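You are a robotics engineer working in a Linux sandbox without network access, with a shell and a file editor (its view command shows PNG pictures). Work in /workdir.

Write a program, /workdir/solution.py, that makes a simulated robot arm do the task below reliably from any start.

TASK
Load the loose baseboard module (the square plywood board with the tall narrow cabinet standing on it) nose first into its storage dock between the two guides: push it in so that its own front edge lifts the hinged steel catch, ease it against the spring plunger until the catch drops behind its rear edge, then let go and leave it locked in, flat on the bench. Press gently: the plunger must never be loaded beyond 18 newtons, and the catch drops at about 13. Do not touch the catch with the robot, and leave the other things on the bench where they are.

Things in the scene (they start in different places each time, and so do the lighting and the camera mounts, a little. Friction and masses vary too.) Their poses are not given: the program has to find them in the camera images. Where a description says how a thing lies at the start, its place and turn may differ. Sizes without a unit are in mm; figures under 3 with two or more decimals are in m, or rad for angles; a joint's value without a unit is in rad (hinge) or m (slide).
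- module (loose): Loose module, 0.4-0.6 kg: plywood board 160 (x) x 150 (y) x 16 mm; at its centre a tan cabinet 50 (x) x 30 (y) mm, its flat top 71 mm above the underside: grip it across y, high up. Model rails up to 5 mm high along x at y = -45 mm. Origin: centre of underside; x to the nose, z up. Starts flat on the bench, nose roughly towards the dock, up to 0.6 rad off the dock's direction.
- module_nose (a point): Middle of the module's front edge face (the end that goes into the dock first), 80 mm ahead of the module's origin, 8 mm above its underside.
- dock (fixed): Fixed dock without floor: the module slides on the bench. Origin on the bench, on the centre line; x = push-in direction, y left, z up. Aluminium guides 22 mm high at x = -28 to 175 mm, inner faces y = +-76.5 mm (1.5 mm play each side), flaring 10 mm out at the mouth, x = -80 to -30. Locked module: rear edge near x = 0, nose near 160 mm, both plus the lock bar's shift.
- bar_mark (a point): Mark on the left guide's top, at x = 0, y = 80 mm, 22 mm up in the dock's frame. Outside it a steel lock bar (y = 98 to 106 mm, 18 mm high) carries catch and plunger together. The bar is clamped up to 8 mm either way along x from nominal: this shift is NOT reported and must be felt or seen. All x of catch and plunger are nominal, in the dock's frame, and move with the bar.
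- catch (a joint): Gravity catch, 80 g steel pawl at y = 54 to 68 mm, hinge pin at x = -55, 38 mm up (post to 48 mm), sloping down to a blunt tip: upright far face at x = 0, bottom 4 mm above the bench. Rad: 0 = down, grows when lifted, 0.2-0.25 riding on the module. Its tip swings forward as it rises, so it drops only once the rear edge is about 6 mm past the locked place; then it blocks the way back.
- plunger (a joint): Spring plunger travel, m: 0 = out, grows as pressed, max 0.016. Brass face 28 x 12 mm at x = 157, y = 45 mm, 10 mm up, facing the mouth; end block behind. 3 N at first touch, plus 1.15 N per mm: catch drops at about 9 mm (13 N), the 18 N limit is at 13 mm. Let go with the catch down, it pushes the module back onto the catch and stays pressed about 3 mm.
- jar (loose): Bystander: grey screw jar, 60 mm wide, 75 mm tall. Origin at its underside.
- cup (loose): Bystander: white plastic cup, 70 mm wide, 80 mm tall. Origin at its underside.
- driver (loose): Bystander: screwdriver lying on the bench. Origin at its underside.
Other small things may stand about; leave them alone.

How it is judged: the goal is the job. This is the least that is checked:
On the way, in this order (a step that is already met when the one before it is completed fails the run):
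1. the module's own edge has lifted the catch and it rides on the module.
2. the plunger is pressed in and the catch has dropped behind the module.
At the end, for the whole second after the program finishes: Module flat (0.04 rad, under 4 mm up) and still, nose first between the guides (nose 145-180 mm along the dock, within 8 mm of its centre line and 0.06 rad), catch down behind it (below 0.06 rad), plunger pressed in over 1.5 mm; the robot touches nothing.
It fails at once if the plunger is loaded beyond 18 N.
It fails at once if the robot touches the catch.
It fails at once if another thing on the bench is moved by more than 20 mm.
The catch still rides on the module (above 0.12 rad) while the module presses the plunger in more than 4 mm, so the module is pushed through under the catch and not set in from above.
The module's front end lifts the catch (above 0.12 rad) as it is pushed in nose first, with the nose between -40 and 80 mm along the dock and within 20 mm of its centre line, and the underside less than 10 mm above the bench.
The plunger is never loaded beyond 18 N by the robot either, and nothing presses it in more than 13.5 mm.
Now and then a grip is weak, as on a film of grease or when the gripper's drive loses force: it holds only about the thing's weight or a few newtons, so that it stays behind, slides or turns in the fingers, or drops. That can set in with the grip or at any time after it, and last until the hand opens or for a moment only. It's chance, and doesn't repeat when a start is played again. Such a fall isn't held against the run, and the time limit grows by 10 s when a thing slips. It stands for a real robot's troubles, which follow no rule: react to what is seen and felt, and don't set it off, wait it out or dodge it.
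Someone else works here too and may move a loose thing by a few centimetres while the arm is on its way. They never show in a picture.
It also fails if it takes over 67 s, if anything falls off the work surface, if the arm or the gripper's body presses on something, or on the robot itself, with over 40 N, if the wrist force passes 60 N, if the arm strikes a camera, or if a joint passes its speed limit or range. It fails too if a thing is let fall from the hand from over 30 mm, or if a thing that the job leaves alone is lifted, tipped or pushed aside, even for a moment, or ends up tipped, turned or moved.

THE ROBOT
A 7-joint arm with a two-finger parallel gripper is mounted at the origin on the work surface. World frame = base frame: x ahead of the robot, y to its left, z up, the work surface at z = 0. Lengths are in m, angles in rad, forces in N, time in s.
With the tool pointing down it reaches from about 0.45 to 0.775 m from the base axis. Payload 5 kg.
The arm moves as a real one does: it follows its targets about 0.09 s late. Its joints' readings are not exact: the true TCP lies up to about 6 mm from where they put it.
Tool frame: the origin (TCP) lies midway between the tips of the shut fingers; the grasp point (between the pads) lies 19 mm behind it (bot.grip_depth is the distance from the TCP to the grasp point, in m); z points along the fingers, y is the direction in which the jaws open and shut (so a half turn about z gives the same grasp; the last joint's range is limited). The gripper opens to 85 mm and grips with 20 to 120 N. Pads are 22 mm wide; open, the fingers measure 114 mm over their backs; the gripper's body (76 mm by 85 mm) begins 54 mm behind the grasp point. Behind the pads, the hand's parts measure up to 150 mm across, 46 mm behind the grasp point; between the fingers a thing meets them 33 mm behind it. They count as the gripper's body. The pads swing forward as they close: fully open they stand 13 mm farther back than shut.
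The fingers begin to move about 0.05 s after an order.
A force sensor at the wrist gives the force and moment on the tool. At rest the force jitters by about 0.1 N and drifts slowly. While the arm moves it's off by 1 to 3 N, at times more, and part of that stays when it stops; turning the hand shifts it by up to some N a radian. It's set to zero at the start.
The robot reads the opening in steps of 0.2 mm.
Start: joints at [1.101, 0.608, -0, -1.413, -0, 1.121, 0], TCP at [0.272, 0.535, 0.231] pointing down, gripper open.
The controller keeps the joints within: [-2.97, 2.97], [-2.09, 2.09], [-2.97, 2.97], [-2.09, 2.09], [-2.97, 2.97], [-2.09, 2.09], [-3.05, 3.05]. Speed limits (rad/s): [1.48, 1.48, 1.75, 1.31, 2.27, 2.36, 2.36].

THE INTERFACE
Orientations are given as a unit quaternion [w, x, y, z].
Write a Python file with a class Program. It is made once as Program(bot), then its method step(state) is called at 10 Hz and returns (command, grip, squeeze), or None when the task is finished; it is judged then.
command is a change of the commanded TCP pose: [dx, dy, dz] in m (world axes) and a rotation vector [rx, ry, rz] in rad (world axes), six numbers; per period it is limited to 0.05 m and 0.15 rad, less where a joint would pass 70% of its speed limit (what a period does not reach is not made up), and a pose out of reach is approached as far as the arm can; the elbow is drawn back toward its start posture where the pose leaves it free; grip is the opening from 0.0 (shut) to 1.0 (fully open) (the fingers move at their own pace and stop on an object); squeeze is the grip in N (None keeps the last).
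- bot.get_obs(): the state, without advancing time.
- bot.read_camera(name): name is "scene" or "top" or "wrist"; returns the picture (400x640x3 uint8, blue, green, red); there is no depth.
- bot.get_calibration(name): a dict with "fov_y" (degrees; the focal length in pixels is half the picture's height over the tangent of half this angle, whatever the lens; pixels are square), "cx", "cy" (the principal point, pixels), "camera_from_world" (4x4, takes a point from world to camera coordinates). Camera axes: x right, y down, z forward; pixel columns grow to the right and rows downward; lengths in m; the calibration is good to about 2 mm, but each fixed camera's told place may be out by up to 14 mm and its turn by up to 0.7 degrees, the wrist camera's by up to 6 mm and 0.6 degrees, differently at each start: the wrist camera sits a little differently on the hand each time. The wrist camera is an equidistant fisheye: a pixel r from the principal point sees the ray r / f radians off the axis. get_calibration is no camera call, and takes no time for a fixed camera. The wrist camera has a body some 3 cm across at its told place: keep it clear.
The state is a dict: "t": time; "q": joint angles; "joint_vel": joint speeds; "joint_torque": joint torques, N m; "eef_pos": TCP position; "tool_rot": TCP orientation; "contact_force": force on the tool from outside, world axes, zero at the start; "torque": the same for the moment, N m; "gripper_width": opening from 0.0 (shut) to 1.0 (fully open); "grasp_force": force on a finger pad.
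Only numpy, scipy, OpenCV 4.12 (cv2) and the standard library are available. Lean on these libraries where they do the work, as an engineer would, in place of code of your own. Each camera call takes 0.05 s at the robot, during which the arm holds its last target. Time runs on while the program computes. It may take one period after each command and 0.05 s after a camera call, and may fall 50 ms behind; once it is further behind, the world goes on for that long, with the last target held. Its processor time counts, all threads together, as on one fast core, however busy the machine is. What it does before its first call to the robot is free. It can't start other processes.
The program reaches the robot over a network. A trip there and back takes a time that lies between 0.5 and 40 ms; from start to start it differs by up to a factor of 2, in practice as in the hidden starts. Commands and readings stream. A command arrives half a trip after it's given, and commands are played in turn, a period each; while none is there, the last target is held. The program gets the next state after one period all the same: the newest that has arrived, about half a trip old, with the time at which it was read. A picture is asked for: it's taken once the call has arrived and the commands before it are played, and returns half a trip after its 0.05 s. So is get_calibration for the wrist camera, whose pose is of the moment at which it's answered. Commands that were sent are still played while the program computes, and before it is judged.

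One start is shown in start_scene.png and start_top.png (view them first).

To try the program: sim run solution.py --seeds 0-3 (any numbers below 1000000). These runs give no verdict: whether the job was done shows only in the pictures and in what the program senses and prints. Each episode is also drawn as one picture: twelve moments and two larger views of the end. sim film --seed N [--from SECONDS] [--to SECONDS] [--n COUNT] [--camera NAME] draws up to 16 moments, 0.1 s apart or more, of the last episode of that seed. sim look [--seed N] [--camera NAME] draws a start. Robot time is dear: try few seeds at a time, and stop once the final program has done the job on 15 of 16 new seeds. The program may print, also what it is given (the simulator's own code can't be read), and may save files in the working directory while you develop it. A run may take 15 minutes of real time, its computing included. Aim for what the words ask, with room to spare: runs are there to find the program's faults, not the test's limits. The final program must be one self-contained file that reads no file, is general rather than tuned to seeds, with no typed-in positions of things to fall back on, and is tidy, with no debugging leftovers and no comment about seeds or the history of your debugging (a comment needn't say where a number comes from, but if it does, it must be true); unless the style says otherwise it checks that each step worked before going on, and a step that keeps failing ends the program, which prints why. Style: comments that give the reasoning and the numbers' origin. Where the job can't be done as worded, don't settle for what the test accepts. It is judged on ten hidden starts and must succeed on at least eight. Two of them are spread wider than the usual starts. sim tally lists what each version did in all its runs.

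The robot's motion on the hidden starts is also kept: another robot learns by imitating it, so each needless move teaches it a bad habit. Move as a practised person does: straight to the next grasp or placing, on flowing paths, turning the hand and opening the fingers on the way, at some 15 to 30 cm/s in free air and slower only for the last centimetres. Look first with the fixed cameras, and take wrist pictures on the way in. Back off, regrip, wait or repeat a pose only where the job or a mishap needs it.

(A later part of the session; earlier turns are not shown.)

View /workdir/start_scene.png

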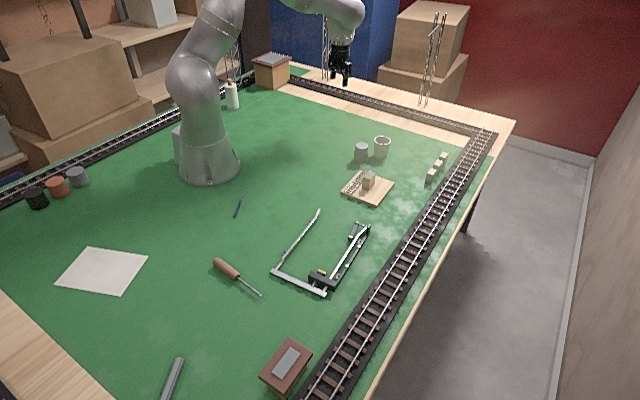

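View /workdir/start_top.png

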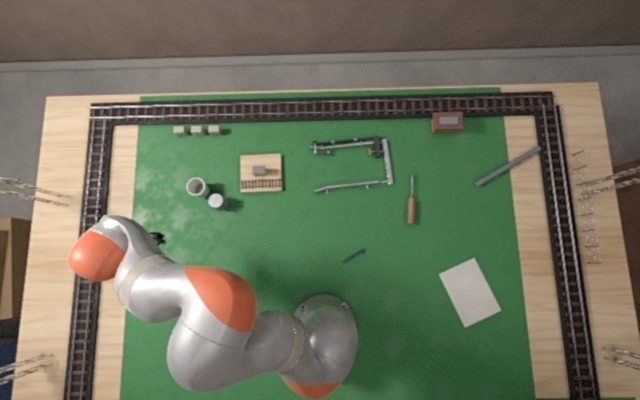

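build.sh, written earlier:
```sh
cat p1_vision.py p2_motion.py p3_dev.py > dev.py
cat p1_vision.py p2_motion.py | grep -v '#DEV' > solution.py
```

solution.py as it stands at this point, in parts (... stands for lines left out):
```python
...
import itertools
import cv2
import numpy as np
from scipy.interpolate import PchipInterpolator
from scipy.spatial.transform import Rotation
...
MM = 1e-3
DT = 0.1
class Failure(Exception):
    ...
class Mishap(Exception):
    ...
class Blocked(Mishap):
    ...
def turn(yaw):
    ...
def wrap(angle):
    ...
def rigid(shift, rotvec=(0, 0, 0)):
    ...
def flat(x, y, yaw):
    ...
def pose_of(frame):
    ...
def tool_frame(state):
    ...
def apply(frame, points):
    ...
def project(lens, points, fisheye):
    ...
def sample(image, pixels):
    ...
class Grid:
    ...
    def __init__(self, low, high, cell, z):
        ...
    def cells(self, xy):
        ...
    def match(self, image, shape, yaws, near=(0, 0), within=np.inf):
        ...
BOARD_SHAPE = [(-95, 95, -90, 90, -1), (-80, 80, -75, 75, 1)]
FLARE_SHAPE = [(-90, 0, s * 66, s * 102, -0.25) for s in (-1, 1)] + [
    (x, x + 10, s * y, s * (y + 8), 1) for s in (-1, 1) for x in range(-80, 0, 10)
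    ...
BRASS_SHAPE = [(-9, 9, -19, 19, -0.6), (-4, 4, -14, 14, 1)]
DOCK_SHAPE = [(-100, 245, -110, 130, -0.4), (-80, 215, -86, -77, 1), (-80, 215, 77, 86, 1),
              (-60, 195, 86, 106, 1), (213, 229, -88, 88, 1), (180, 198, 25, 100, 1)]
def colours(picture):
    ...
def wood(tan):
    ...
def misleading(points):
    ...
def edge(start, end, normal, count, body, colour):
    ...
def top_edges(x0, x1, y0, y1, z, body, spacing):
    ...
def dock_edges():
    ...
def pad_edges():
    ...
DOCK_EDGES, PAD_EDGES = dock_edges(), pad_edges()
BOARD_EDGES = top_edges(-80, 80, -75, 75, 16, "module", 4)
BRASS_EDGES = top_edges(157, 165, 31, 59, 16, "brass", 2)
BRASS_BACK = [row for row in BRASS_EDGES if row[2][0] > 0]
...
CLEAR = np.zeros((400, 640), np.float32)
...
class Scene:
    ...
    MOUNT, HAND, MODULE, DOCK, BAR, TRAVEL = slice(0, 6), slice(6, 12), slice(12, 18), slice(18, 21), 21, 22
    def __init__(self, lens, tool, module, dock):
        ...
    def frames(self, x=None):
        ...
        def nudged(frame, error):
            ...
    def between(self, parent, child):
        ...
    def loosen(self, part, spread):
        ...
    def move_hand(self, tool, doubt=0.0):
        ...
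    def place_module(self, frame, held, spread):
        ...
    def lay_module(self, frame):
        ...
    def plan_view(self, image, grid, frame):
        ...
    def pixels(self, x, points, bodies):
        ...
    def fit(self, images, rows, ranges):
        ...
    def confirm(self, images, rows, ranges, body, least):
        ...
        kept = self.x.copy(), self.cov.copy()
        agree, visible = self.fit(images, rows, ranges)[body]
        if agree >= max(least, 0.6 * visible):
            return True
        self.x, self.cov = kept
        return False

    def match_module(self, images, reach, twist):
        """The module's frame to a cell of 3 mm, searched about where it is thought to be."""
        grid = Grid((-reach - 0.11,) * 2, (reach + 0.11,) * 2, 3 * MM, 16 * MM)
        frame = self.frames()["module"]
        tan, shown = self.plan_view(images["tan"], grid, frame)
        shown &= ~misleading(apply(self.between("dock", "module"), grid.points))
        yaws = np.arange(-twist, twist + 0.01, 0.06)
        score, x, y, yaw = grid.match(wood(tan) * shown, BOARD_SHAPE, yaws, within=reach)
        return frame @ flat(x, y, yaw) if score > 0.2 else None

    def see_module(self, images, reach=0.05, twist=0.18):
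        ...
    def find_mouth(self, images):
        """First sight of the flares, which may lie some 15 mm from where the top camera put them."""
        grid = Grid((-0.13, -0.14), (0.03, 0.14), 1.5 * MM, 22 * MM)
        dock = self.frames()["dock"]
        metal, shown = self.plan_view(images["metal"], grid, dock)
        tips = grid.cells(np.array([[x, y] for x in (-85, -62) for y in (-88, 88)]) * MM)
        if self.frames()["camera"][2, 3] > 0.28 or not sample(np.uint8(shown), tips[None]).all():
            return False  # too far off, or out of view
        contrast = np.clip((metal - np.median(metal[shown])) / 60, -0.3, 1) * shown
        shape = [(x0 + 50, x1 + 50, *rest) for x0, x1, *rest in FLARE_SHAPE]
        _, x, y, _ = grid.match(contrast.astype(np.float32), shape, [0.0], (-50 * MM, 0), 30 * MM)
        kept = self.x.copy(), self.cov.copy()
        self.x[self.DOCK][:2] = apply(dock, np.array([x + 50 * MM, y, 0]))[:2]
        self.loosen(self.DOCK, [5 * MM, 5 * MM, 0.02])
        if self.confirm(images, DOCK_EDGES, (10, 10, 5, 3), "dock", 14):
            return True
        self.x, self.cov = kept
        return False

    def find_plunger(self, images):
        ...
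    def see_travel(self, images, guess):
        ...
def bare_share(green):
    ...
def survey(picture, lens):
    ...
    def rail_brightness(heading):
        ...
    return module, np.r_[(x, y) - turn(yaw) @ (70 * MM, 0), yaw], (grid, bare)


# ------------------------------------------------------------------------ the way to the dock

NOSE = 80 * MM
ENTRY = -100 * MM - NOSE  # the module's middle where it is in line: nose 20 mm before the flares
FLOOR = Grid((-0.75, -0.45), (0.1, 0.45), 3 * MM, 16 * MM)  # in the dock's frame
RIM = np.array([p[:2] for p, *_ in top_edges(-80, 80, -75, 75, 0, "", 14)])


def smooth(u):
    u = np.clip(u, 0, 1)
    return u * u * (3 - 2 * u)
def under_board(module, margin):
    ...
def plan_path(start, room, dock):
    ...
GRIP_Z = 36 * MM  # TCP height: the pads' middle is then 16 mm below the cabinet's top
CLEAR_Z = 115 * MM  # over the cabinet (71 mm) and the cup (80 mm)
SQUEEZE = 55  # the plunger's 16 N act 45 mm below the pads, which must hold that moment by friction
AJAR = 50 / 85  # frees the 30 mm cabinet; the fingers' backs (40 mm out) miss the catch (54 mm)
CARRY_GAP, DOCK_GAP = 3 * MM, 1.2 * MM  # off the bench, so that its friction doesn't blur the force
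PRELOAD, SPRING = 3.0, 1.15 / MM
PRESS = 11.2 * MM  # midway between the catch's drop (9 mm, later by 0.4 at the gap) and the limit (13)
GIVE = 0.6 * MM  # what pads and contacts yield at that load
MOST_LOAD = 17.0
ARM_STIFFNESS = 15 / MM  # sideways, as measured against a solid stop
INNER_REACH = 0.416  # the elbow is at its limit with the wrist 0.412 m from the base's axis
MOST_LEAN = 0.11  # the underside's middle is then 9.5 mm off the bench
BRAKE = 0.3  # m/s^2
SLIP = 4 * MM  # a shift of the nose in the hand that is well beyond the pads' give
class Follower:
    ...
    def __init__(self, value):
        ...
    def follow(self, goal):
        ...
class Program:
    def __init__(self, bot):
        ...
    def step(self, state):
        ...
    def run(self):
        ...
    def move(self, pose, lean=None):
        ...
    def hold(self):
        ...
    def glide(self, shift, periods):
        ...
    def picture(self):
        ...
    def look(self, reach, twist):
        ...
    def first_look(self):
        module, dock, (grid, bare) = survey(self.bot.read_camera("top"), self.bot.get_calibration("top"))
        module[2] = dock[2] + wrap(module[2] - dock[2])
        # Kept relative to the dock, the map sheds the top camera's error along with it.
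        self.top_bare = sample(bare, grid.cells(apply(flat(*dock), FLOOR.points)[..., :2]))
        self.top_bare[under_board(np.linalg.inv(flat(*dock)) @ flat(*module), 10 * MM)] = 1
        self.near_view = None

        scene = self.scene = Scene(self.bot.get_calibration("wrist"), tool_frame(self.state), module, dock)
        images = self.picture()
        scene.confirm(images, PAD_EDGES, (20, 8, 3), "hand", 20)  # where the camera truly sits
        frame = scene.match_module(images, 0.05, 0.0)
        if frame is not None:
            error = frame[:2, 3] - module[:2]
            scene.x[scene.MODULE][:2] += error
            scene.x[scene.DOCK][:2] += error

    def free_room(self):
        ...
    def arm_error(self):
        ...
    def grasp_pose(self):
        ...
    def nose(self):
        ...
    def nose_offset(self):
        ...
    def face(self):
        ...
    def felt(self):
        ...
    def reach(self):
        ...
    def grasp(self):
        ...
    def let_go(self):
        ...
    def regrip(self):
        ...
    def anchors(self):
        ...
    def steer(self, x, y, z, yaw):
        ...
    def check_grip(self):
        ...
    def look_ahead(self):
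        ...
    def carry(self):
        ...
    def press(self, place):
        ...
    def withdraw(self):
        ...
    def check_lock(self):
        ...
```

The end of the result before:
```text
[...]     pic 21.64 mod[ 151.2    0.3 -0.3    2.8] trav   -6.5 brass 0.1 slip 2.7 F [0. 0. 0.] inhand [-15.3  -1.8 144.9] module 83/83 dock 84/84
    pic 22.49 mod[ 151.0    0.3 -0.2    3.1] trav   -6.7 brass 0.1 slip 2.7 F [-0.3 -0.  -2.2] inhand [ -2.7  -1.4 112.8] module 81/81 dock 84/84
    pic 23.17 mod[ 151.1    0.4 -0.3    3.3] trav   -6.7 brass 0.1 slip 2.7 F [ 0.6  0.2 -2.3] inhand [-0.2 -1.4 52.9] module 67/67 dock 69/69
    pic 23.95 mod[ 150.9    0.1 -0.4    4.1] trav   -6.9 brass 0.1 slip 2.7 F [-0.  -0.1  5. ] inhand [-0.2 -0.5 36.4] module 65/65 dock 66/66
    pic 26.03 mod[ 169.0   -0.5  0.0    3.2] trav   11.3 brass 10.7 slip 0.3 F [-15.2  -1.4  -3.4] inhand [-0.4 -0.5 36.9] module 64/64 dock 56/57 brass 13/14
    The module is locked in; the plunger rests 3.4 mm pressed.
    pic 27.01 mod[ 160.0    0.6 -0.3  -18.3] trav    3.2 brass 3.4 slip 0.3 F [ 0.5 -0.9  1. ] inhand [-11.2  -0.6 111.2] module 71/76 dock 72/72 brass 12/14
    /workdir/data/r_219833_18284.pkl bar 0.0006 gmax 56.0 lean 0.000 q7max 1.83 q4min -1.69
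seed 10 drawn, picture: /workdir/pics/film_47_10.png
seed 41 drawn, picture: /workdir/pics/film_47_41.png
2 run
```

```bash
cd /workdir; python3 - <<'E'
def rep(a,b):
    global s
    assert a in s,a
    s=s.replace(a,b)
s=open('p1_vision.py').read()
rep("def match_module(self, images, reach, twist):","def match_module(self, images, reach, twist, height=16 * MM):")
rep("3 * MM, 16 * MM)\n        frame = self.frames()","3 * MM, height)\n        frame = self.frames()")
rep("(-50 * MM, 0), 30 * MM)","(-50 * MM, 0), 33 * MM)")
open('p1_vision.py','w').write(s)
s=open('p2_motion.py').read()
rep("        frame = scene.match_module(images, 0.05, 0.0)\n","""        # The module, seen by both cameras, gives the top one's error. Seen from the side, the
        # board's outline takes in its edge faces, and so belongs to half its height.
        frame = scene.match_module(images, 0.05, 0.0, 8 * MM)
""")
open('p2_motion.py','w').write(s)
E
sh build.sh; cat solution.py
```

```text
"""Load the baseboard module into its dock.

The top camera gives the first guess. The wrist camera, turned to lead the hand, then sees the
module's nose, the guides and the plunger in the same pictures, so the errors of the camera's mount
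and of the arm drop out of the measures that matter. The wrist force guards every move.

Units are m, rad, N and s; shapes are written in mm. A "pose" is (x, y, z, yaw) with the tool down.
"""
import itertools

import cv2
import numpy as np
from scipy.interpolate import PchipInterpolator
from scipy.spatial.transform import Rotation

cv2.setNumThreads(1)  # all threads' time counts, so more of them gain nothing

MM = 1e-3
DT = 0.1


class Failure(Exception):
    """Ends the program."""


class Mishap(Exception):
    """Calls for a new grip."""


class Blocked(Mishap):
    """The plunger pushes back much harder than its spring can."""


# ---------------------------------------------------------------------------------- geometry


def turn(yaw):
    return np.array([[np.cos(yaw), -np.sin(yaw)], [np.sin(yaw), np.cos(yaw)]])


def wrap(angle):
    return (angle + np.pi) % (2 * np.pi) - np.pi


def rigid(shift, rotvec=(0, 0, 0)):
    frame = np.eye(4)
    frame[:3, :3] = cv2.Rodrigues(np.array(rotvec, float))[0]
    frame[:3, 3] = shift
    return frame


def flat(x, y, yaw):
    return rigid((x, y, 0), (0, 0, yaw))


def pose_of(frame):
    return np.r_[frame[:3, 3], np.arctan2(frame[1, 0], frame[0, 0])]


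def tool_frame(state):
    return rigid(state["eef_pos"], Rotation.from_quat(np.roll(state["tool_rot"], -1)).as_rotvec())


def apply(frame, points):
    return points @ frame[:3, :3].T + frame[:3, 3]


def project(lens, points, fisheye):
    """Pixels of points given in the camera's frame."""
    focal = 200 / np.tan(np.radians(lens["fov_y"]) / 2)
    radius = np.hypot(points[..., 0], points[..., 1]) + 1e-9
    scale = np.arctan2(radius, points[..., 2]) / radius if fisheye else 1 / points[..., 2]
    return points[..., :2] * (focal * scale)[..., None] + (lens["cx"], lens["cy"])


def sample(image, pixels):
    return cv2.remap(image, pixels.astype(np.float32), None, cv2.INTER_LINEAR,
                     borderMode=cv2.BORDER_REPLICATE)


class Grid:
    """Square cells on a level plane of some frame; rows run along y, columns along x."""

    def __init__(self, low, high, cell, z):
        self.low, self.cell = np.array(low, float), cell
        x, y = np.meshgrid(np.arange(low[0], high[0], cell), np.arange(low[1], high[1], cell))
        self.points = np.dstack([x, y, np.full_like(x, z)]).astype(np.float32)

    def cells(self, xy):
        return (xy - self.low) / self.cell

    def match(self, image, shape, yaws, near=(0, 0), within=np.inf):
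        """Best (score, x, y, yaw) of a shape: rectangles (x0, x1, y0, y1, weight), drawn in turn."""
        allowed = np.uint8(np.abs(self.points[..., :2] - near).max(axis=2) <= within)
        reach = max(np.hypot(x, y) for r in shape for x in r[:2] for y in r[2:4]) * MM
        half, fine = int(reach / self.cell) + 2, 3
        size = 2 * half + 1
        best = (-np.inf,)
        for yaw in yaws:
            mask = np.zeros((size * fine, size * fine), np.float32)
            for x0, x1, y0, y1, weight in shape:
                corners = np.array([[x0, y0], [x1, y0], [x1, y1], [x0, y1]]) * MM @ turn(yaw).T
                corners = (corners / self.cell + size / 2) * fine - 0.5
                cv2.fillConvexPoly(mask, np.int32(np.round(corners * 16)), weight, cv2.LINE_8, 4)
            mask = cv2.resize(mask, (size, size), interpolation=cv2.INTER_AREA)
            scores = cv2.filter2D(image, -1, mask / mask[mask > 0].sum(), borderType=cv2.BORDER_CONSTANT)
            _, score, _, cell = cv2.minMaxLoc(scores, allowed)
            best = max(best, (score, *(self.low + np.array(cell) * self.cell), yaw))
        return best


# ------------------------------------------------------------------------------ what is seen
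# Sizes are the task's, except these, measured in wrist pictures: the guides' tops and the brass
# are 8 mm across, the guides' feet lie at x = -31 to -9 and 129 to 151, and the dock's cross
# bar at x = 213 to 229.

BOARD_SHAPE = [(-95, 95, -90, 90, -1), (-80, 80, -75, 75, 1)]
FLARE_SHAPE = [(-90, 0, s * 66, s * 102, -0.25) for s in (-1, 1)] + [
    (x, x + 10, s * y, s * (y + 8), 1) for s in (-1, 1) for x in range(-80, 0, 10)
    for y in [76.5 + max(0, -35 - x) / 5]]
BRASS_SHAPE = [(-9, 9, -19, 19, -0.6), (-4, 4, -14, 14, 1)]
DOCK_SHAPE = [(-100, 245, -110, 130, -0.4), (-80, 215, -86, -77, 1), (-80, 215, 77, 86, 1),
              (-60, 195, 86, 106, 1), (213, 229, -88, 88, 1), (180, 198, 25, 100, 1)]


def colours(picture):
    """Colour ratios, which shadows hardly change, and the brightness of bare metal."""
    b, g, r = cv2.split(cv2.GaussianBlur(picture.astype(np.float32), (0, 0), 0.8))
    total = b + g + r + 30
    return {"tan": (r - b) / total * 400, "green": (2 * g - r - b) / total,
            "metal": np.minimum(r, b) - np.abs(r - b), "warm": r + 0.3 * (r - b), "pad": 0.65 * np.minimum(r, b) - g}


def wood(tan):
    """+1 for plywood or brass (about 50 and more), -1 for mat and metal (below 0)."""
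    return np.clip((tan - 20) / 15, -1, 1)


def misleading(points):
    """Places in the dock where the catch hides the board, or the brass looks like more of it."""
    x, y = points[..., 0] / MM, points[..., 1] / MM
    return (x > -70) & (x < 15) & (y > 48) & (y < 95) | (x > 140) & (y > 25) & (y < 65)


def edge(start, end, normal, count, body, colour):
    """Points along a straight edge; the colour's value falls from the body outwards."""
    start, end = np.array(start) * MM, np.array(end) * MM
    along = (end - start) / np.linalg.norm(end - start)
    return [(p, along, np.array(normal, float), body, colour) for p in np.linspace(start, end, count)]


def top_edges(x0, x1, y0, y1, z, body, spacing):
    """The rim of a wooden or brass top face, which is brighter than its sides and the mat."""
    rows = []
    for x, out in ((x0, -1), (x1, 1)):
        rows += edge((x, y0 + 2, z), (x, y1 - 2, z), (out, 0, 0), int((y1 - y0) / spacing), body, "warm")
    for y, out in ((y0, -1), (y1, 1)):
        rows += edge((x0 + 2, y, z), (x1 - 2, y, z), (0, out, 0), int((x1 - x0) / spacing), body, "warm")
    return rows


def dock_edges():
    rows = []
    for side in (-1, 1):
        for y, out in ((76.5, -side), (84.5, side)):
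            rows += edge((-25, side * y, 22), (170, side * y, 22), (0, out, 0), 30, "dock", "metal")
            rows += edge((-77, side * (y + 9.4), 22), (-33, side * (y + 0.6), 22), (0, out, 0), 10,
                         "dock", "metal")
        rows += edge((-80, side * 88.5, 22), (-79.2, side * 92.5, 22), (-1, 0, 0), 4, "dock", "metal")
    for x, out in ((-31, -1), (-9, 1), (129, -1), (151, 1)):
        rows += edge((x, -100, 3), (x, -96, 3), (out, 0, 0), 4, "dock", "metal")
    return rows


def pad_edges():
    """Tip and far side of the open pads' inner faces, which stand dark against the mat."""
    rows = []
    for y in (-42.5, 42.5):
        rows += edge((-8, y, -13), (8, y, -13), (0, 0, 1), 8, "hand", "pad")
        rows += edge((-11, y, -16), (-11, y, -34), (-1, 0, 0), 8, "hand", "pad")
    return rows


DOCK_EDGES, PAD_EDGES = dock_edges(), pad_edges()
BOARD_EDGES = top_edges(-80, 80, -75, 75, 16, "module", 4)
BRASS_EDGES = top_edges(157, 165, 31, 59, 16, "brass", 2)
BRASS_BACK = [row for row in BRASS_EDGES if row[2][0] > 0]

# Where the wrist camera sees past the gripper, with a margin for the mount's error.
CLEAR = np.zeros((400, 640), np.float32)
CLEAR[4:-4, 4:-4] = 1
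cv2.fillPoly(CLEAR, [np.int32([(0, 400), (0, 330), (70, 280), (160, 232), (395, 232), (475, 295),
                               (510, 400)])], 0)


class Scene:
    """What is known of the scene: an iterated Kalman filter on edges in the wrist pictures."""

    # The state: small errors (shift, turn) of the camera's mount, the hand and the module, then the
    # dock's (x, y, yaw), the bar's shift and the plunger's travel.
    MOUNT, HAND, MODULE, DOCK, BAR, TRAVEL = slice(0, 6), slice(6, 12), slice(12, 18), slice(18, 21), 21, 22

    def __init__(self, lens, tool, module, dock):
        self.lens, self.tool = lens, tool
        self.mount = np.linalg.inv(lens["camera_from_world"] @ tool)
        self.module, self.held = flat(*module), False
        self.x = np.zeros(23)
        self.x[self.DOCK] = dock
        # Spreads follow the task's error bounds: mount 6 mm and 0.6 degrees, arm 6 mm, bar 8 mm.
        spread = np.r_[[3 * MM] * 3, [0.006] * 3, [3 * MM] * 3, [0.003] * 3,
                       5 * MM, 5 * MM, 0, 0, 0, 0.03, 5 * MM, 5 * MM, 0.02, 6 * MM, 0]
        self.cov = np.diag(spread ** 2 + 1e-12)
        for axis in (0, 1):  # the top camera's error, up to some 30 mm, is common to module and dock
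            both = [self.MODULE.start + axis, self.DOCK.start + axis]
            self.cov[np.ix_(both, both)] += (15 * MM) ** 2

    def frames(self, x=None):
        x = self.x if x is None else x

        def nudged(frame, error):
            moved = rigid((0, 0, 0), error[3:]) @ frame
            moved[:3, 3] = frame[:3, 3] + error[:3]
            return moved

        hand, module = nudged(self.tool, x[self.HAND]), nudged(self.module, x[self.MODULE])
        dock = flat(*x[self.DOCK])
        return {"hand": hand, "camera": hand @ self.mount @ rigid(*np.split(x[self.MOUNT], 2)), "dock": dock,
                "module": hand @ module if self.held else module,
                "brass": dock @ rigid((x[self.BAR] + x[self.TRAVEL], 0, 0))}

    def between(self, parent, child):
        frames = self.frames()
        return np.linalg.inv(frames[parent]) @ frames[child]

    def loosen(self, part, spread):
        index = np.arange(len(self.x))[part]
        self.cov[index, index] += np.square(spread)

    def move_hand(self, tool, doubt=0.0):
        """The arm's error drifts slowly along its way; doubt is that of the picture's moment."""
        way = np.linalg.norm(tool[:3, 3] - self.tool[:3, 3])
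        swing = abs(wrap(pose_of(tool)[3] - pose_of(self.tool)[3]))
        self.loosen(self.HAND, np.r_[[0.2 * MM + 0.01 * way + doubt] * 2, 0.2 * MM + 0.005 * way + doubt,
                                     [0.0005 + 0.005 * way] * 2, 0.0005 + 0.005 * way + 0.004 * swing])
        self.tool = tool

    def place_module(self, frame, held, spread):
        """Start the module's estimate anew, in the hand's frame if it is held."""
        self.module = np.linalg.inv(self.frames()["hand"]) @ frame if held else frame
        self.held = held
        self.x[self.MODULE] = self.cov[self.MODULE] = self.cov[:, self.MODULE] = 0
        self.loosen(self.MODULE, np.array(spread) + 1e-6)

    def lay_module(self, frame):
        x, y, _, yaw = pose_of(frame)
        self.place_module(flat(x, y, yaw), False, [4 * MM, 4 * MM, 0.3 * MM, 0.002, 0.002, 0.04])

    def plan_view(self, image, grid, frame):
        """A wrist picture laid out on a grid in some frame, and which cells it truly shows."""
        view = (np.linalg.inv(self.frames()["camera"]) @ frame).astype(np.float32)
        pixels = project(self.lens, apply(view, grid.points), True)
        return sample(image, pixels), sample(CLEAR, pixels) > 0.99

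    def pixels(self, x, points, bodies):
        frames = self.frames(x)
        view = np.linalg.inv(frames["camera"])
        seen = np.empty_like(points)
        for body, rows in bodies.items():
            seen[..., rows, :] = apply(view @ frames[body], points[..., rows, :])
        return project(self.lens, seen, True)

    def fit(self, images, rows, ranges):
        """Fit edges, searching ever less far (pixels) across them. Returns the points that agree."""
        points, along, outward, body, colour = map(np.array, zip(*rows))
        bodies = {name: body == name for name in set(body)}
        at, ahead, aside = self.pixels(self.x, np.array([points, points + along * MM, points + outward * MM]),
                                       bodies)
        normal = (ahead - at)[:, ::-1] * (1, -1)
        normal /= np.linalg.norm(normal, axis=1)[:, None]
        normal *= np.sign(np.sum(normal * (aside - at), axis=1))[:, None]
        slopes = np.array([np.sum((self.pixels(self.x + d, points, bodies) - at) * normal, axis=1) / 1e-5
                           for d in np.eye(len(self.x)) * 1e-5]).T
        prior, info = self.x.copy(), np.linalg.inv(self.cov)
        for reach in ranges:
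            at = self.pixels(self.x, points, bodies)
            offsets = np.arange(-reach - 1, reach + 1.1, 0.5)
            line = at[:, None] + normal[:, None] * offsets[:, None]
            profile = np.zeros(line.shape[:2])
            for name in set(colour):
                profile[colour == name] = sample(images[name], line[colour == name])
            fall = profile[:, :-4] - profile[:, 4:]
            peak = np.argmax(fall * np.exp(-0.5 * (offsets[2:-2] / reach) ** 2), axis=1)
            peak = np.clip(peak, 1, fall.shape[1] - 2)
            before, top, after = (fall[np.arange(len(peak)), peak + k] for k in (-1, 0, 1))
            bend = np.maximum(2 * top - before - after, 1e-6)
            miss = offsets[2:-2][peak] + 0.5 * np.clip((after - before) / (2 * bend), -1, 1)
            visible = (sample(CLEAR, at[None])[0] > 0.99) | (body == "hand")
            found = visible & (top > 10) & (np.abs(miss) < reach - 0.5)  # noise falls by 3 or 4
            # Neighbouring points share their errors, so each counts as good to 1 pixel only.
            step = np.zeros_like(prior)
            for scale in np.geomspace(reach, 0.2 * reach, 6):
                weight = found / (1 + ((miss - slopes @ step) / scale) ** 2)
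                total = info + slopes.T @ (slopes * weight[:, None])
                step = np.linalg.solve(total, slopes.T @ (weight * miss) + info @ (prior - self.x))
            self.x = self.x + step
        self.cov = np.linalg.inv(total)
        agree = found & (np.abs(miss - slopes @ step) < 1.2)
        return {name: (int(agree[rows].sum()), int(visible[rows].sum())) for name, rows in bodies.items()}

    def confirm(self, images, rows, ranges, body, least):
        """Keep a fit only if enough of the body's points, and most of those in view, agree."""
        kept = self.x.copy(), self.cov.copy()
        agree, visible = self.fit(images, rows, ranges)[body]
        if agree >= max(least, 0.6 * visible):
            return True
        self.x, self.cov = kept
        return False

    def match_module(self, images, reach, twist, height=16 * MM):
        """The module's frame to a cell of 3 mm, searched about where it is thought to be."""
        grid = Grid((-reach - 0.11,) * 2, (reach + 0.11,) * 2, 3 * MM, height)
        frame = self.frames()["module"]
        tan, shown = self.plan_view(images["tan"], grid, frame)
        shown &= ~misleading(apply(self.between("dock", "module"), grid.points))
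        yaws = np.arange(-twist, twist + 0.01, 0.06)
< truncated lines 326-641 >
...lf.state["contact_force"] - self.free_force)

    # ---- taking hold

    def reach(self):
        """Swing over to the module and down around its cabinet, correcting by pictures on the way."""
        start, goal = self.command, Follower(self.grasp_pose())
        way, height = goal.value - start, start[2]
        ramp = 0.6
        over = max(np.linalg.norm(way[:2]) / 0.25, abs(way[3]) / 1.35, 0.3) + ramp
        times = np.linspace(0, over, 100)
        progress = np.cumsum(smooth(times / ramp) * smooth((over - times) / ramp))
        end = over + 0.6
        sink = PchipInterpolator([-1, 0, over - 0.3, over + 0.15, end, end + 1],
                                 [height, height, min(height, CLEAR_Z), 70 * MM, GRIP_Z, GRIP_Z])
        looks = [t for t in (over - 0.8, over - 0.2, end - 0.2) if t > 0.3]
        clock, pace = 0.0, 1.0
        self.free_force = self.state["contact_force"]
        while clock < end or np.abs(self.grasp_pose() - goal.value)[:2].max() > 1.5 * MM:
            aim = goal.follow(self.grasp_pose())
            astray = np.linalg.norm((self.grasp_pose() - aim)[:2])
            # Low down, a module that was moved is caught up with before the fingers go deeper.
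            pace += np.clip((0.3 if clock > over - 0.3 and astray > 8 * MM else 1.0) - pace, -0.4, 0.3)
            clock += pace * DT
            pose = start + (aim - start) * np.interp(clock, times, progress / progress[-1])
            pose[2] = sink(clock) + (aim[2] - GRIP_Z) * smooth(clock / over)
            yield self.move(pose)
            if clock < over - 0.1:
                self.free_force = self.state["contact_force"]
            elif self.felt()[2] > 10:
                yield from self.glide((0, 0, 30 * MM, 0), 3)
                raise Mishap("a finger came down on something")
            if looks and clock >= looks[0]:
                looks.pop(0)
                images = self.look(0.06, 0.24)
                if images is None and len(looks) < 2:
                    raise Mishap("the module isn't where it was")
                if len(looks) == 1:
                    self.near_view = images["green"], self.scene.frames()
                if not looks and self.grip == 1 and np.linalg.norm((self.grasp_pose() - aim)[:3]) < 4 * MM:
                    self.grip = 0.0  # from fully open, the fingers take longer than the arm needs to settle

    def grasp(self):
        scene = self.scene
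        if self.grip == AJAR:
            yield self.hold()  # these close in 0.2 s, and must not catch the arm still sinking
        self.grip = 0.0
        for _ in range(20):
            width = self.state["gripper_width"]
            if width > 0.42:
                self.free_force = self.state["contact_force"]
            yield self.hold()
            if width < 0.42 and abs(width - self.state["gripper_width"]) < 0.01:
                break
        if not 26 < self.state["gripper_width"] * 85 < 35:
            raise Mishap("the fingers didn't close on the cabinet")
        if self.look(0.02, 0.06) is None:
            raise Mishap("the module isn't seen in the hand")
        scene.place_module(scene.frames()["module"], True, [MM, MM, 0.3 * MM, 0.002, 0.002, 0.01])
        self.seat = scene.between("hand", "module")
        self.width, self.trail = self.state["gripper_width"], []

    def let_go(self):
        """Open the hand; the module is then flat on the bench about where it was held."""
        scene = self.scene
        scene.move_hand(tool_frame(self.state))
        scene.lay_module(scene.frames()["module"])
        self.grip = max(AJAR, self.grip)
        for _ in range(10):
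            yield self.hold()
            if self.state["gripper_width"] > AJAR - 0.12:
                break

    def regrip(self):
        """Open and find the module: re-centre if it is still between the fingers, else go over the top."""
        yield self.hold()  # the arm comes to rest first
        if self.lean > 0.03:
            raise Failure("the module is too close to the arm's base to be gripped anew")
        yield from self.let_go()
        seen = self.look(0.06, 0.42) is not None
        shift = self.grasp_pose() - self.command
        along, across = turn(-self.grasp_pose()[3]) @ shift[:2]
        if seen and abs(along) < 35 * MM and max(abs(across), abs(shift[2])) < 10 * MM and abs(shift[3]) < 0.35:
            yield from self.glide(shift, 3 + int(np.linalg.norm(shift * (1, 1, 1, 0.05)) / (10 * MM)))
            return

        # A module that isn't seen has stayed behind, hidden by the hand: look back along the way.
        back = np.zeros(4)
        if not seen and self.trail:
            behind = [pose for pose in self.trail if np.linalg.norm((pose - self.trail[-1])[:2]) > 70 * MM]
            back[:2] = ((behind or self.trail[:1])[-1] - self.command)[:2]
            self.scene.x[Scene.MODULE][:2] += back[:2]
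            self.trail = []
        start = self.command
        rise = np.array([0, 0, np.clip(start[2] + 0.06 * (not seen), CLEAR_Z + 0.03, 0.25) - start[2], 0])
        for k in range(1, 11):
            yield self.move(start + rise * smooth(k / 8) + back * smooth((k - 3) / 7))
        if self.look(0.14, 0.72) is None:
            raise Mishap("the module isn't seen from above")
        # Fully open, the fingers' backs (57 mm out) could reach the catch (54 mm) or its pin.
        self.grip = 1.0 if self.nose() < -40 * MM else AJAR
        yield from self.reach()

    # ---- into the dock

    def anchors(self):
        """All that turns a module's pose in the dock into a command: dock, hold and arm error."""
        frames, tool = self.scene.frames(), self.scene.tool
        hold = pose_of(frames["hand"]) - pose_of(frames["module"])
        upright = flat(0, 0, pose_of(tool)[3])[:3, :3] @ np.diag([1, -1, -1]) @ tool[:3, :3].T
        hold[:3] = upright @ hold[:3]  # as it would be without the lean
        hold[:2], hold[3] = turn(-pose_of(frames["module"])[3]) @ hold[:2], wrap(hold[3])
        return np.r_[self.scene.x[Scene.DOCK], hold, self.arm_error()]

    def steer(self, x, y, z, yaw):
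        """The command that puts the module at a pose in the dock's frame."""
        # The arm yields only 1 mm to 12-35 N, so the hand gives way when the board bears on a guide
        # or on the bench by more than the sensor's error. (Hanging free, it pulls down by 4-6 N.)
        _, side, up = self.felt()
        bearing = np.array([side - np.clip(side, -3, 3), max(up - 2, 0)])
        self.relief = np.clip(self.relief + bearing * 0.01 * MM, -3 * MM, 3 * MM)
        y, z = (y, z) + self.relief
        dock, hold, error = np.split(self.anchor.follow(self.anchors()), [3, 7])
        xy = dock[:2] + turn(dock[2]) @ (x, y) + turn(dock[2] + yaw) @ hold[:2]
        pose = np.r_[xy, z + hold[2], dock[2] + yaw + hold[3]] - error

        # A dock close to the base is beyond the folded elbow with the tool upright. Leaning the hand
        # outward about the board's left edge moves the wrist, 0.33 m above that edge, back into reach.
        outward = (turn(-pose[3]) @ pose[:2])[1] / np.linalg.norm(pose[:2])
        lean = max(INNER_REACH - np.linalg.norm(pose[:2]), 0) / (0.33 * max(outward, 0.5))
        if lean > MOST_LEAN:
            raise Failure("the way into the dock is too close to the arm's base")
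        pose[:3] += lean * np.r_[turn(pose[3]) @ (0, hold[2] - 8 * MM), 75 * MM]
        self.trail.append(self.command)
        return self.move(pose, lean)

    def check_grip(self):
        if abs(self.state["gripper_width"] - self.width) * 85 > 3:
            raise Mishap("the cabinet has left the pads or turned in them")
        if self.state["grasp_force"] < 0.5 * SQUEEZE:
            raise Mishap("the grip has gone weak")

    def look_ahead(self):
        """A picture with the module in hand: has it slipped, and where are guides and plunger?"""
        scene, images = self.scene, self.look(0.04, 0.12)
        if images is None:
            raise Mishap("the module isn't seen in the hand")
        nose = np.array([NOSE, 0, 0])
        slip = np.linalg.norm(apply(scene.between("hand", "module"), nose) - apply(self.seat, nose))
        if not self.plunger_seen and self.nose() > 115 * MM:
            self.plunger_seen = scene.find_plunger(images)
        if slip > SLIP:
            raise Mishap(f"the module has slipped {slip / MM:.0f} mm in the fingers")
        return images

    def carry(self):
        """One flowing move: to the mouth, under the catch and on until just before the plunger."""
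        scene = self.scene
        self.anchor, self.relief = Follower(self.anchors()), np.zeros(2)
        start = pose_of(scene.between("dock", "module"))[[0, 1, 3]]
        if start[0] > ENTRY and abs(self.nose_offset()) < 12 * MM and abs(start[2]) < 0.3:
            path = np.array([start, [start[0], 0, 0]])  # already in the mouth: only square it up
        else:
            path = plan_path(start, self.free_room(), scene.frames()["dock"])
        # A turn counts as the way that the board's corners, 0.11 m out, travel.
        marks = np.r_[0, np.cumsum(np.linalg.norm(np.diff(path, axis=0) * (1, 1, 0.11), axis=1) + 1e-9)]
        marks += path[-1, 0] + NOSE - marks[-1]  # so that the measure goes on as the nose's place

        # Pictures: once under way, at first sight of the flares, at their throat, past the catch,
        # and with the plunger in view but, at any shift of the bar, not yet reached.
        looks = [x * MM for x in (-100, -60, 30, 132) if x * MM > marks[0]]
        if marks[0] < -220 * MM:
            looks.insert(0, marks[0] + 50 * MM)
        place, speed, lift, waited, forces = marks[0], 0.0, 0.0, 0, []
        for tick in itertools.count(1):
            stop = self.face() - 3 * MM if self.plunger_seen else 142 * MM
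            if not self.mouth_seen:
                stop = -88 * MM
            # (from, to, speed): slow while the mouth is measured and entered, and at the end.
            zones = [(-np.inf, np.inf, 0.22), (-105 * MM, -60 * MM, 0.07), (-60 * MM, np.inf, 0.15),
                     (130 * MM, np.inf, 0.05), (stop, np.inf, 0.02)]
            limit = min(np.sqrt(v * v + 2 * BRAKE * max(a - place - speed * DT, 0))
                        for a, b, v in zones if place < b)
            # The flares narrow by 1 in 5: the nose goes in no further than its side error allows.
            scene.move_hand(tool_frame(self.state))
            if max(marks[-1], -95 * MM) < place < -25 * MM and (
                    abs(self.nose_offset()) > 2 * MM + (-30 * MM - place) / 5):
                limit, waited = 0.0, waited + 1
                if waited > 10:
                    raise Mishap("the nose can't be brought onto the dock's centre line")
            speed = min(limit, speed + 0.5 * DT, 0.02 * tick ** 2)
            place = min(place + speed * DT, max(stop, place))

            x, y, yaw = (np.interp(place, marks, column) for column in path.T)
            gap = np.interp(place, (-100 * MM, -30 * MM), (CARRY_GAP, DOCK_GAP))
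            lift = min(gap, lift + 1.5 * MM)
            yield self.steer(x + max(place - marks[-1], 0), y, lift, yaw)
            forces.append(self.state["contact_force"])

            self.check_grip()
            if np.linalg.norm(self.felt()[:2]) > 12:
                here = pose_of(tool_frame(self.state))[:2]  # the arm is behind its command
                back = (here - self.command[:2]) / (np.linalg.norm(here - self.command[:2]) + 1e-9)
                yield self.move(np.r_[here + back * 4 * MM, self.command[2:]])
                raise Mishap("the module has run into something")
            arrived = place >= stop
            if looks and place >= looks[0] or arrived and not self.plunger_seen:
                looks = [x for x in looks if x > place]
                was_seen = self.mouth_seen, self.plunger_seen
                self.look_ahead()
                if arrived and was_seen == (self.mouth_seen, self.plunger_seen):
                    raise Mishap(f"the dock's {'plunger' if self.mouth_seen else 'mouth'} isn't seen")
            elif arrived:
                if place < self.face() - MM:  # the sensor's zero wanders with the arm's motion
                    along = scene.frames()["dock"][:3, 0]
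                    self.free_force = self.free_force + along * ((np.mean(forces[-3:], axis=0) - self.free_force) @ along)
                return max(place, marks[-1])

    def press(self, place):
        """Press the plunger in by sight, while the force bars going further than is safe."""
        give, friction, advance, yields = GIVE, 0.0, 2 * MM, False
        for _ in range(40):
            self.scene.move_hand(tool_frame(self.state))
            depth, load = self.nose() - self.face(), -self.felt()[0]
            excess = load - PRELOAD - SPRING * max(depth, 0)
            if excess > 8:
                yield from self.glide(np.r_[turn(self.command[3]) @ (-1.5 * MM, 0), 0, 0], 1)
                raise (Mishap if yields else Blocked)(f"the plunger doesn't yield ({load:.0f} N at {depth / MM:.1f} mm)")
            # The last command has yet to show in the readings, so it is taken off what remains.
            ahead = min(PRESS + give - depth, (MOST_LOAD + friction - load) / SPRING) - advance
            there = abs(advance) < 0.6 * MM and ahead < 0.25 * MM
            # Until the plunger is felt to yield, each step must be safe against a solid stop too.
            yields = yields or depth > 2.2 * MM and excess < 4
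            safe = max(-0.4 * MM - depth, 0) + (MOST_LOAD - 1 - load) / ARM_STIFFNESS - advance
            most = 2 * MM if yields else min(safe, max(-0.4 * MM - depth - advance, 0.45 * MM), 2 * MM)
            advance = max(min(0.7 * ahead, most), -0.5 * MM)
            place += advance
            yield self.steer(place - NOSE, 0, DOCK_GAP, 0)
            self.check_grip()
            if there:
                load = -self.felt()[0]
                travel = self.scene.see_travel(self.look_ahead(), self.nose() - self.face() - GIVE)
                if travel > PRESS - 0.6 * MM:
                    return
                give, advance = self.nose() - self.face() - travel, 0.0
                friction = np.clip(load - PRELOAD - SPRING * travel, 0, 6)
        raise Mishap("the plunger won't go in far enough")

    def withdraw(self):
        yield from self.let_go()
        yield from self.glide((0, 0, max(CLEAR_Z - self.command[2], 0), 0), 7)

    def check_lock(self):
        """Only a dropped catch keeps the plunger pressed, by about 3 mm, once the hand has let go."""
        images = self.look(0.05, 0.0)
        if images is None:
            raise Mishap("the module isn't seen in the dock")
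        travel = self.scene.see_travel(images, max(self.nose() - self.face(), 0))
        if travel < 1.8 * MM:
            raise Mishap("the catch hasn't held the module")
        print(f"The module is locked in; the plunger rests {travel / MM:.1f} mm pressed.")
```

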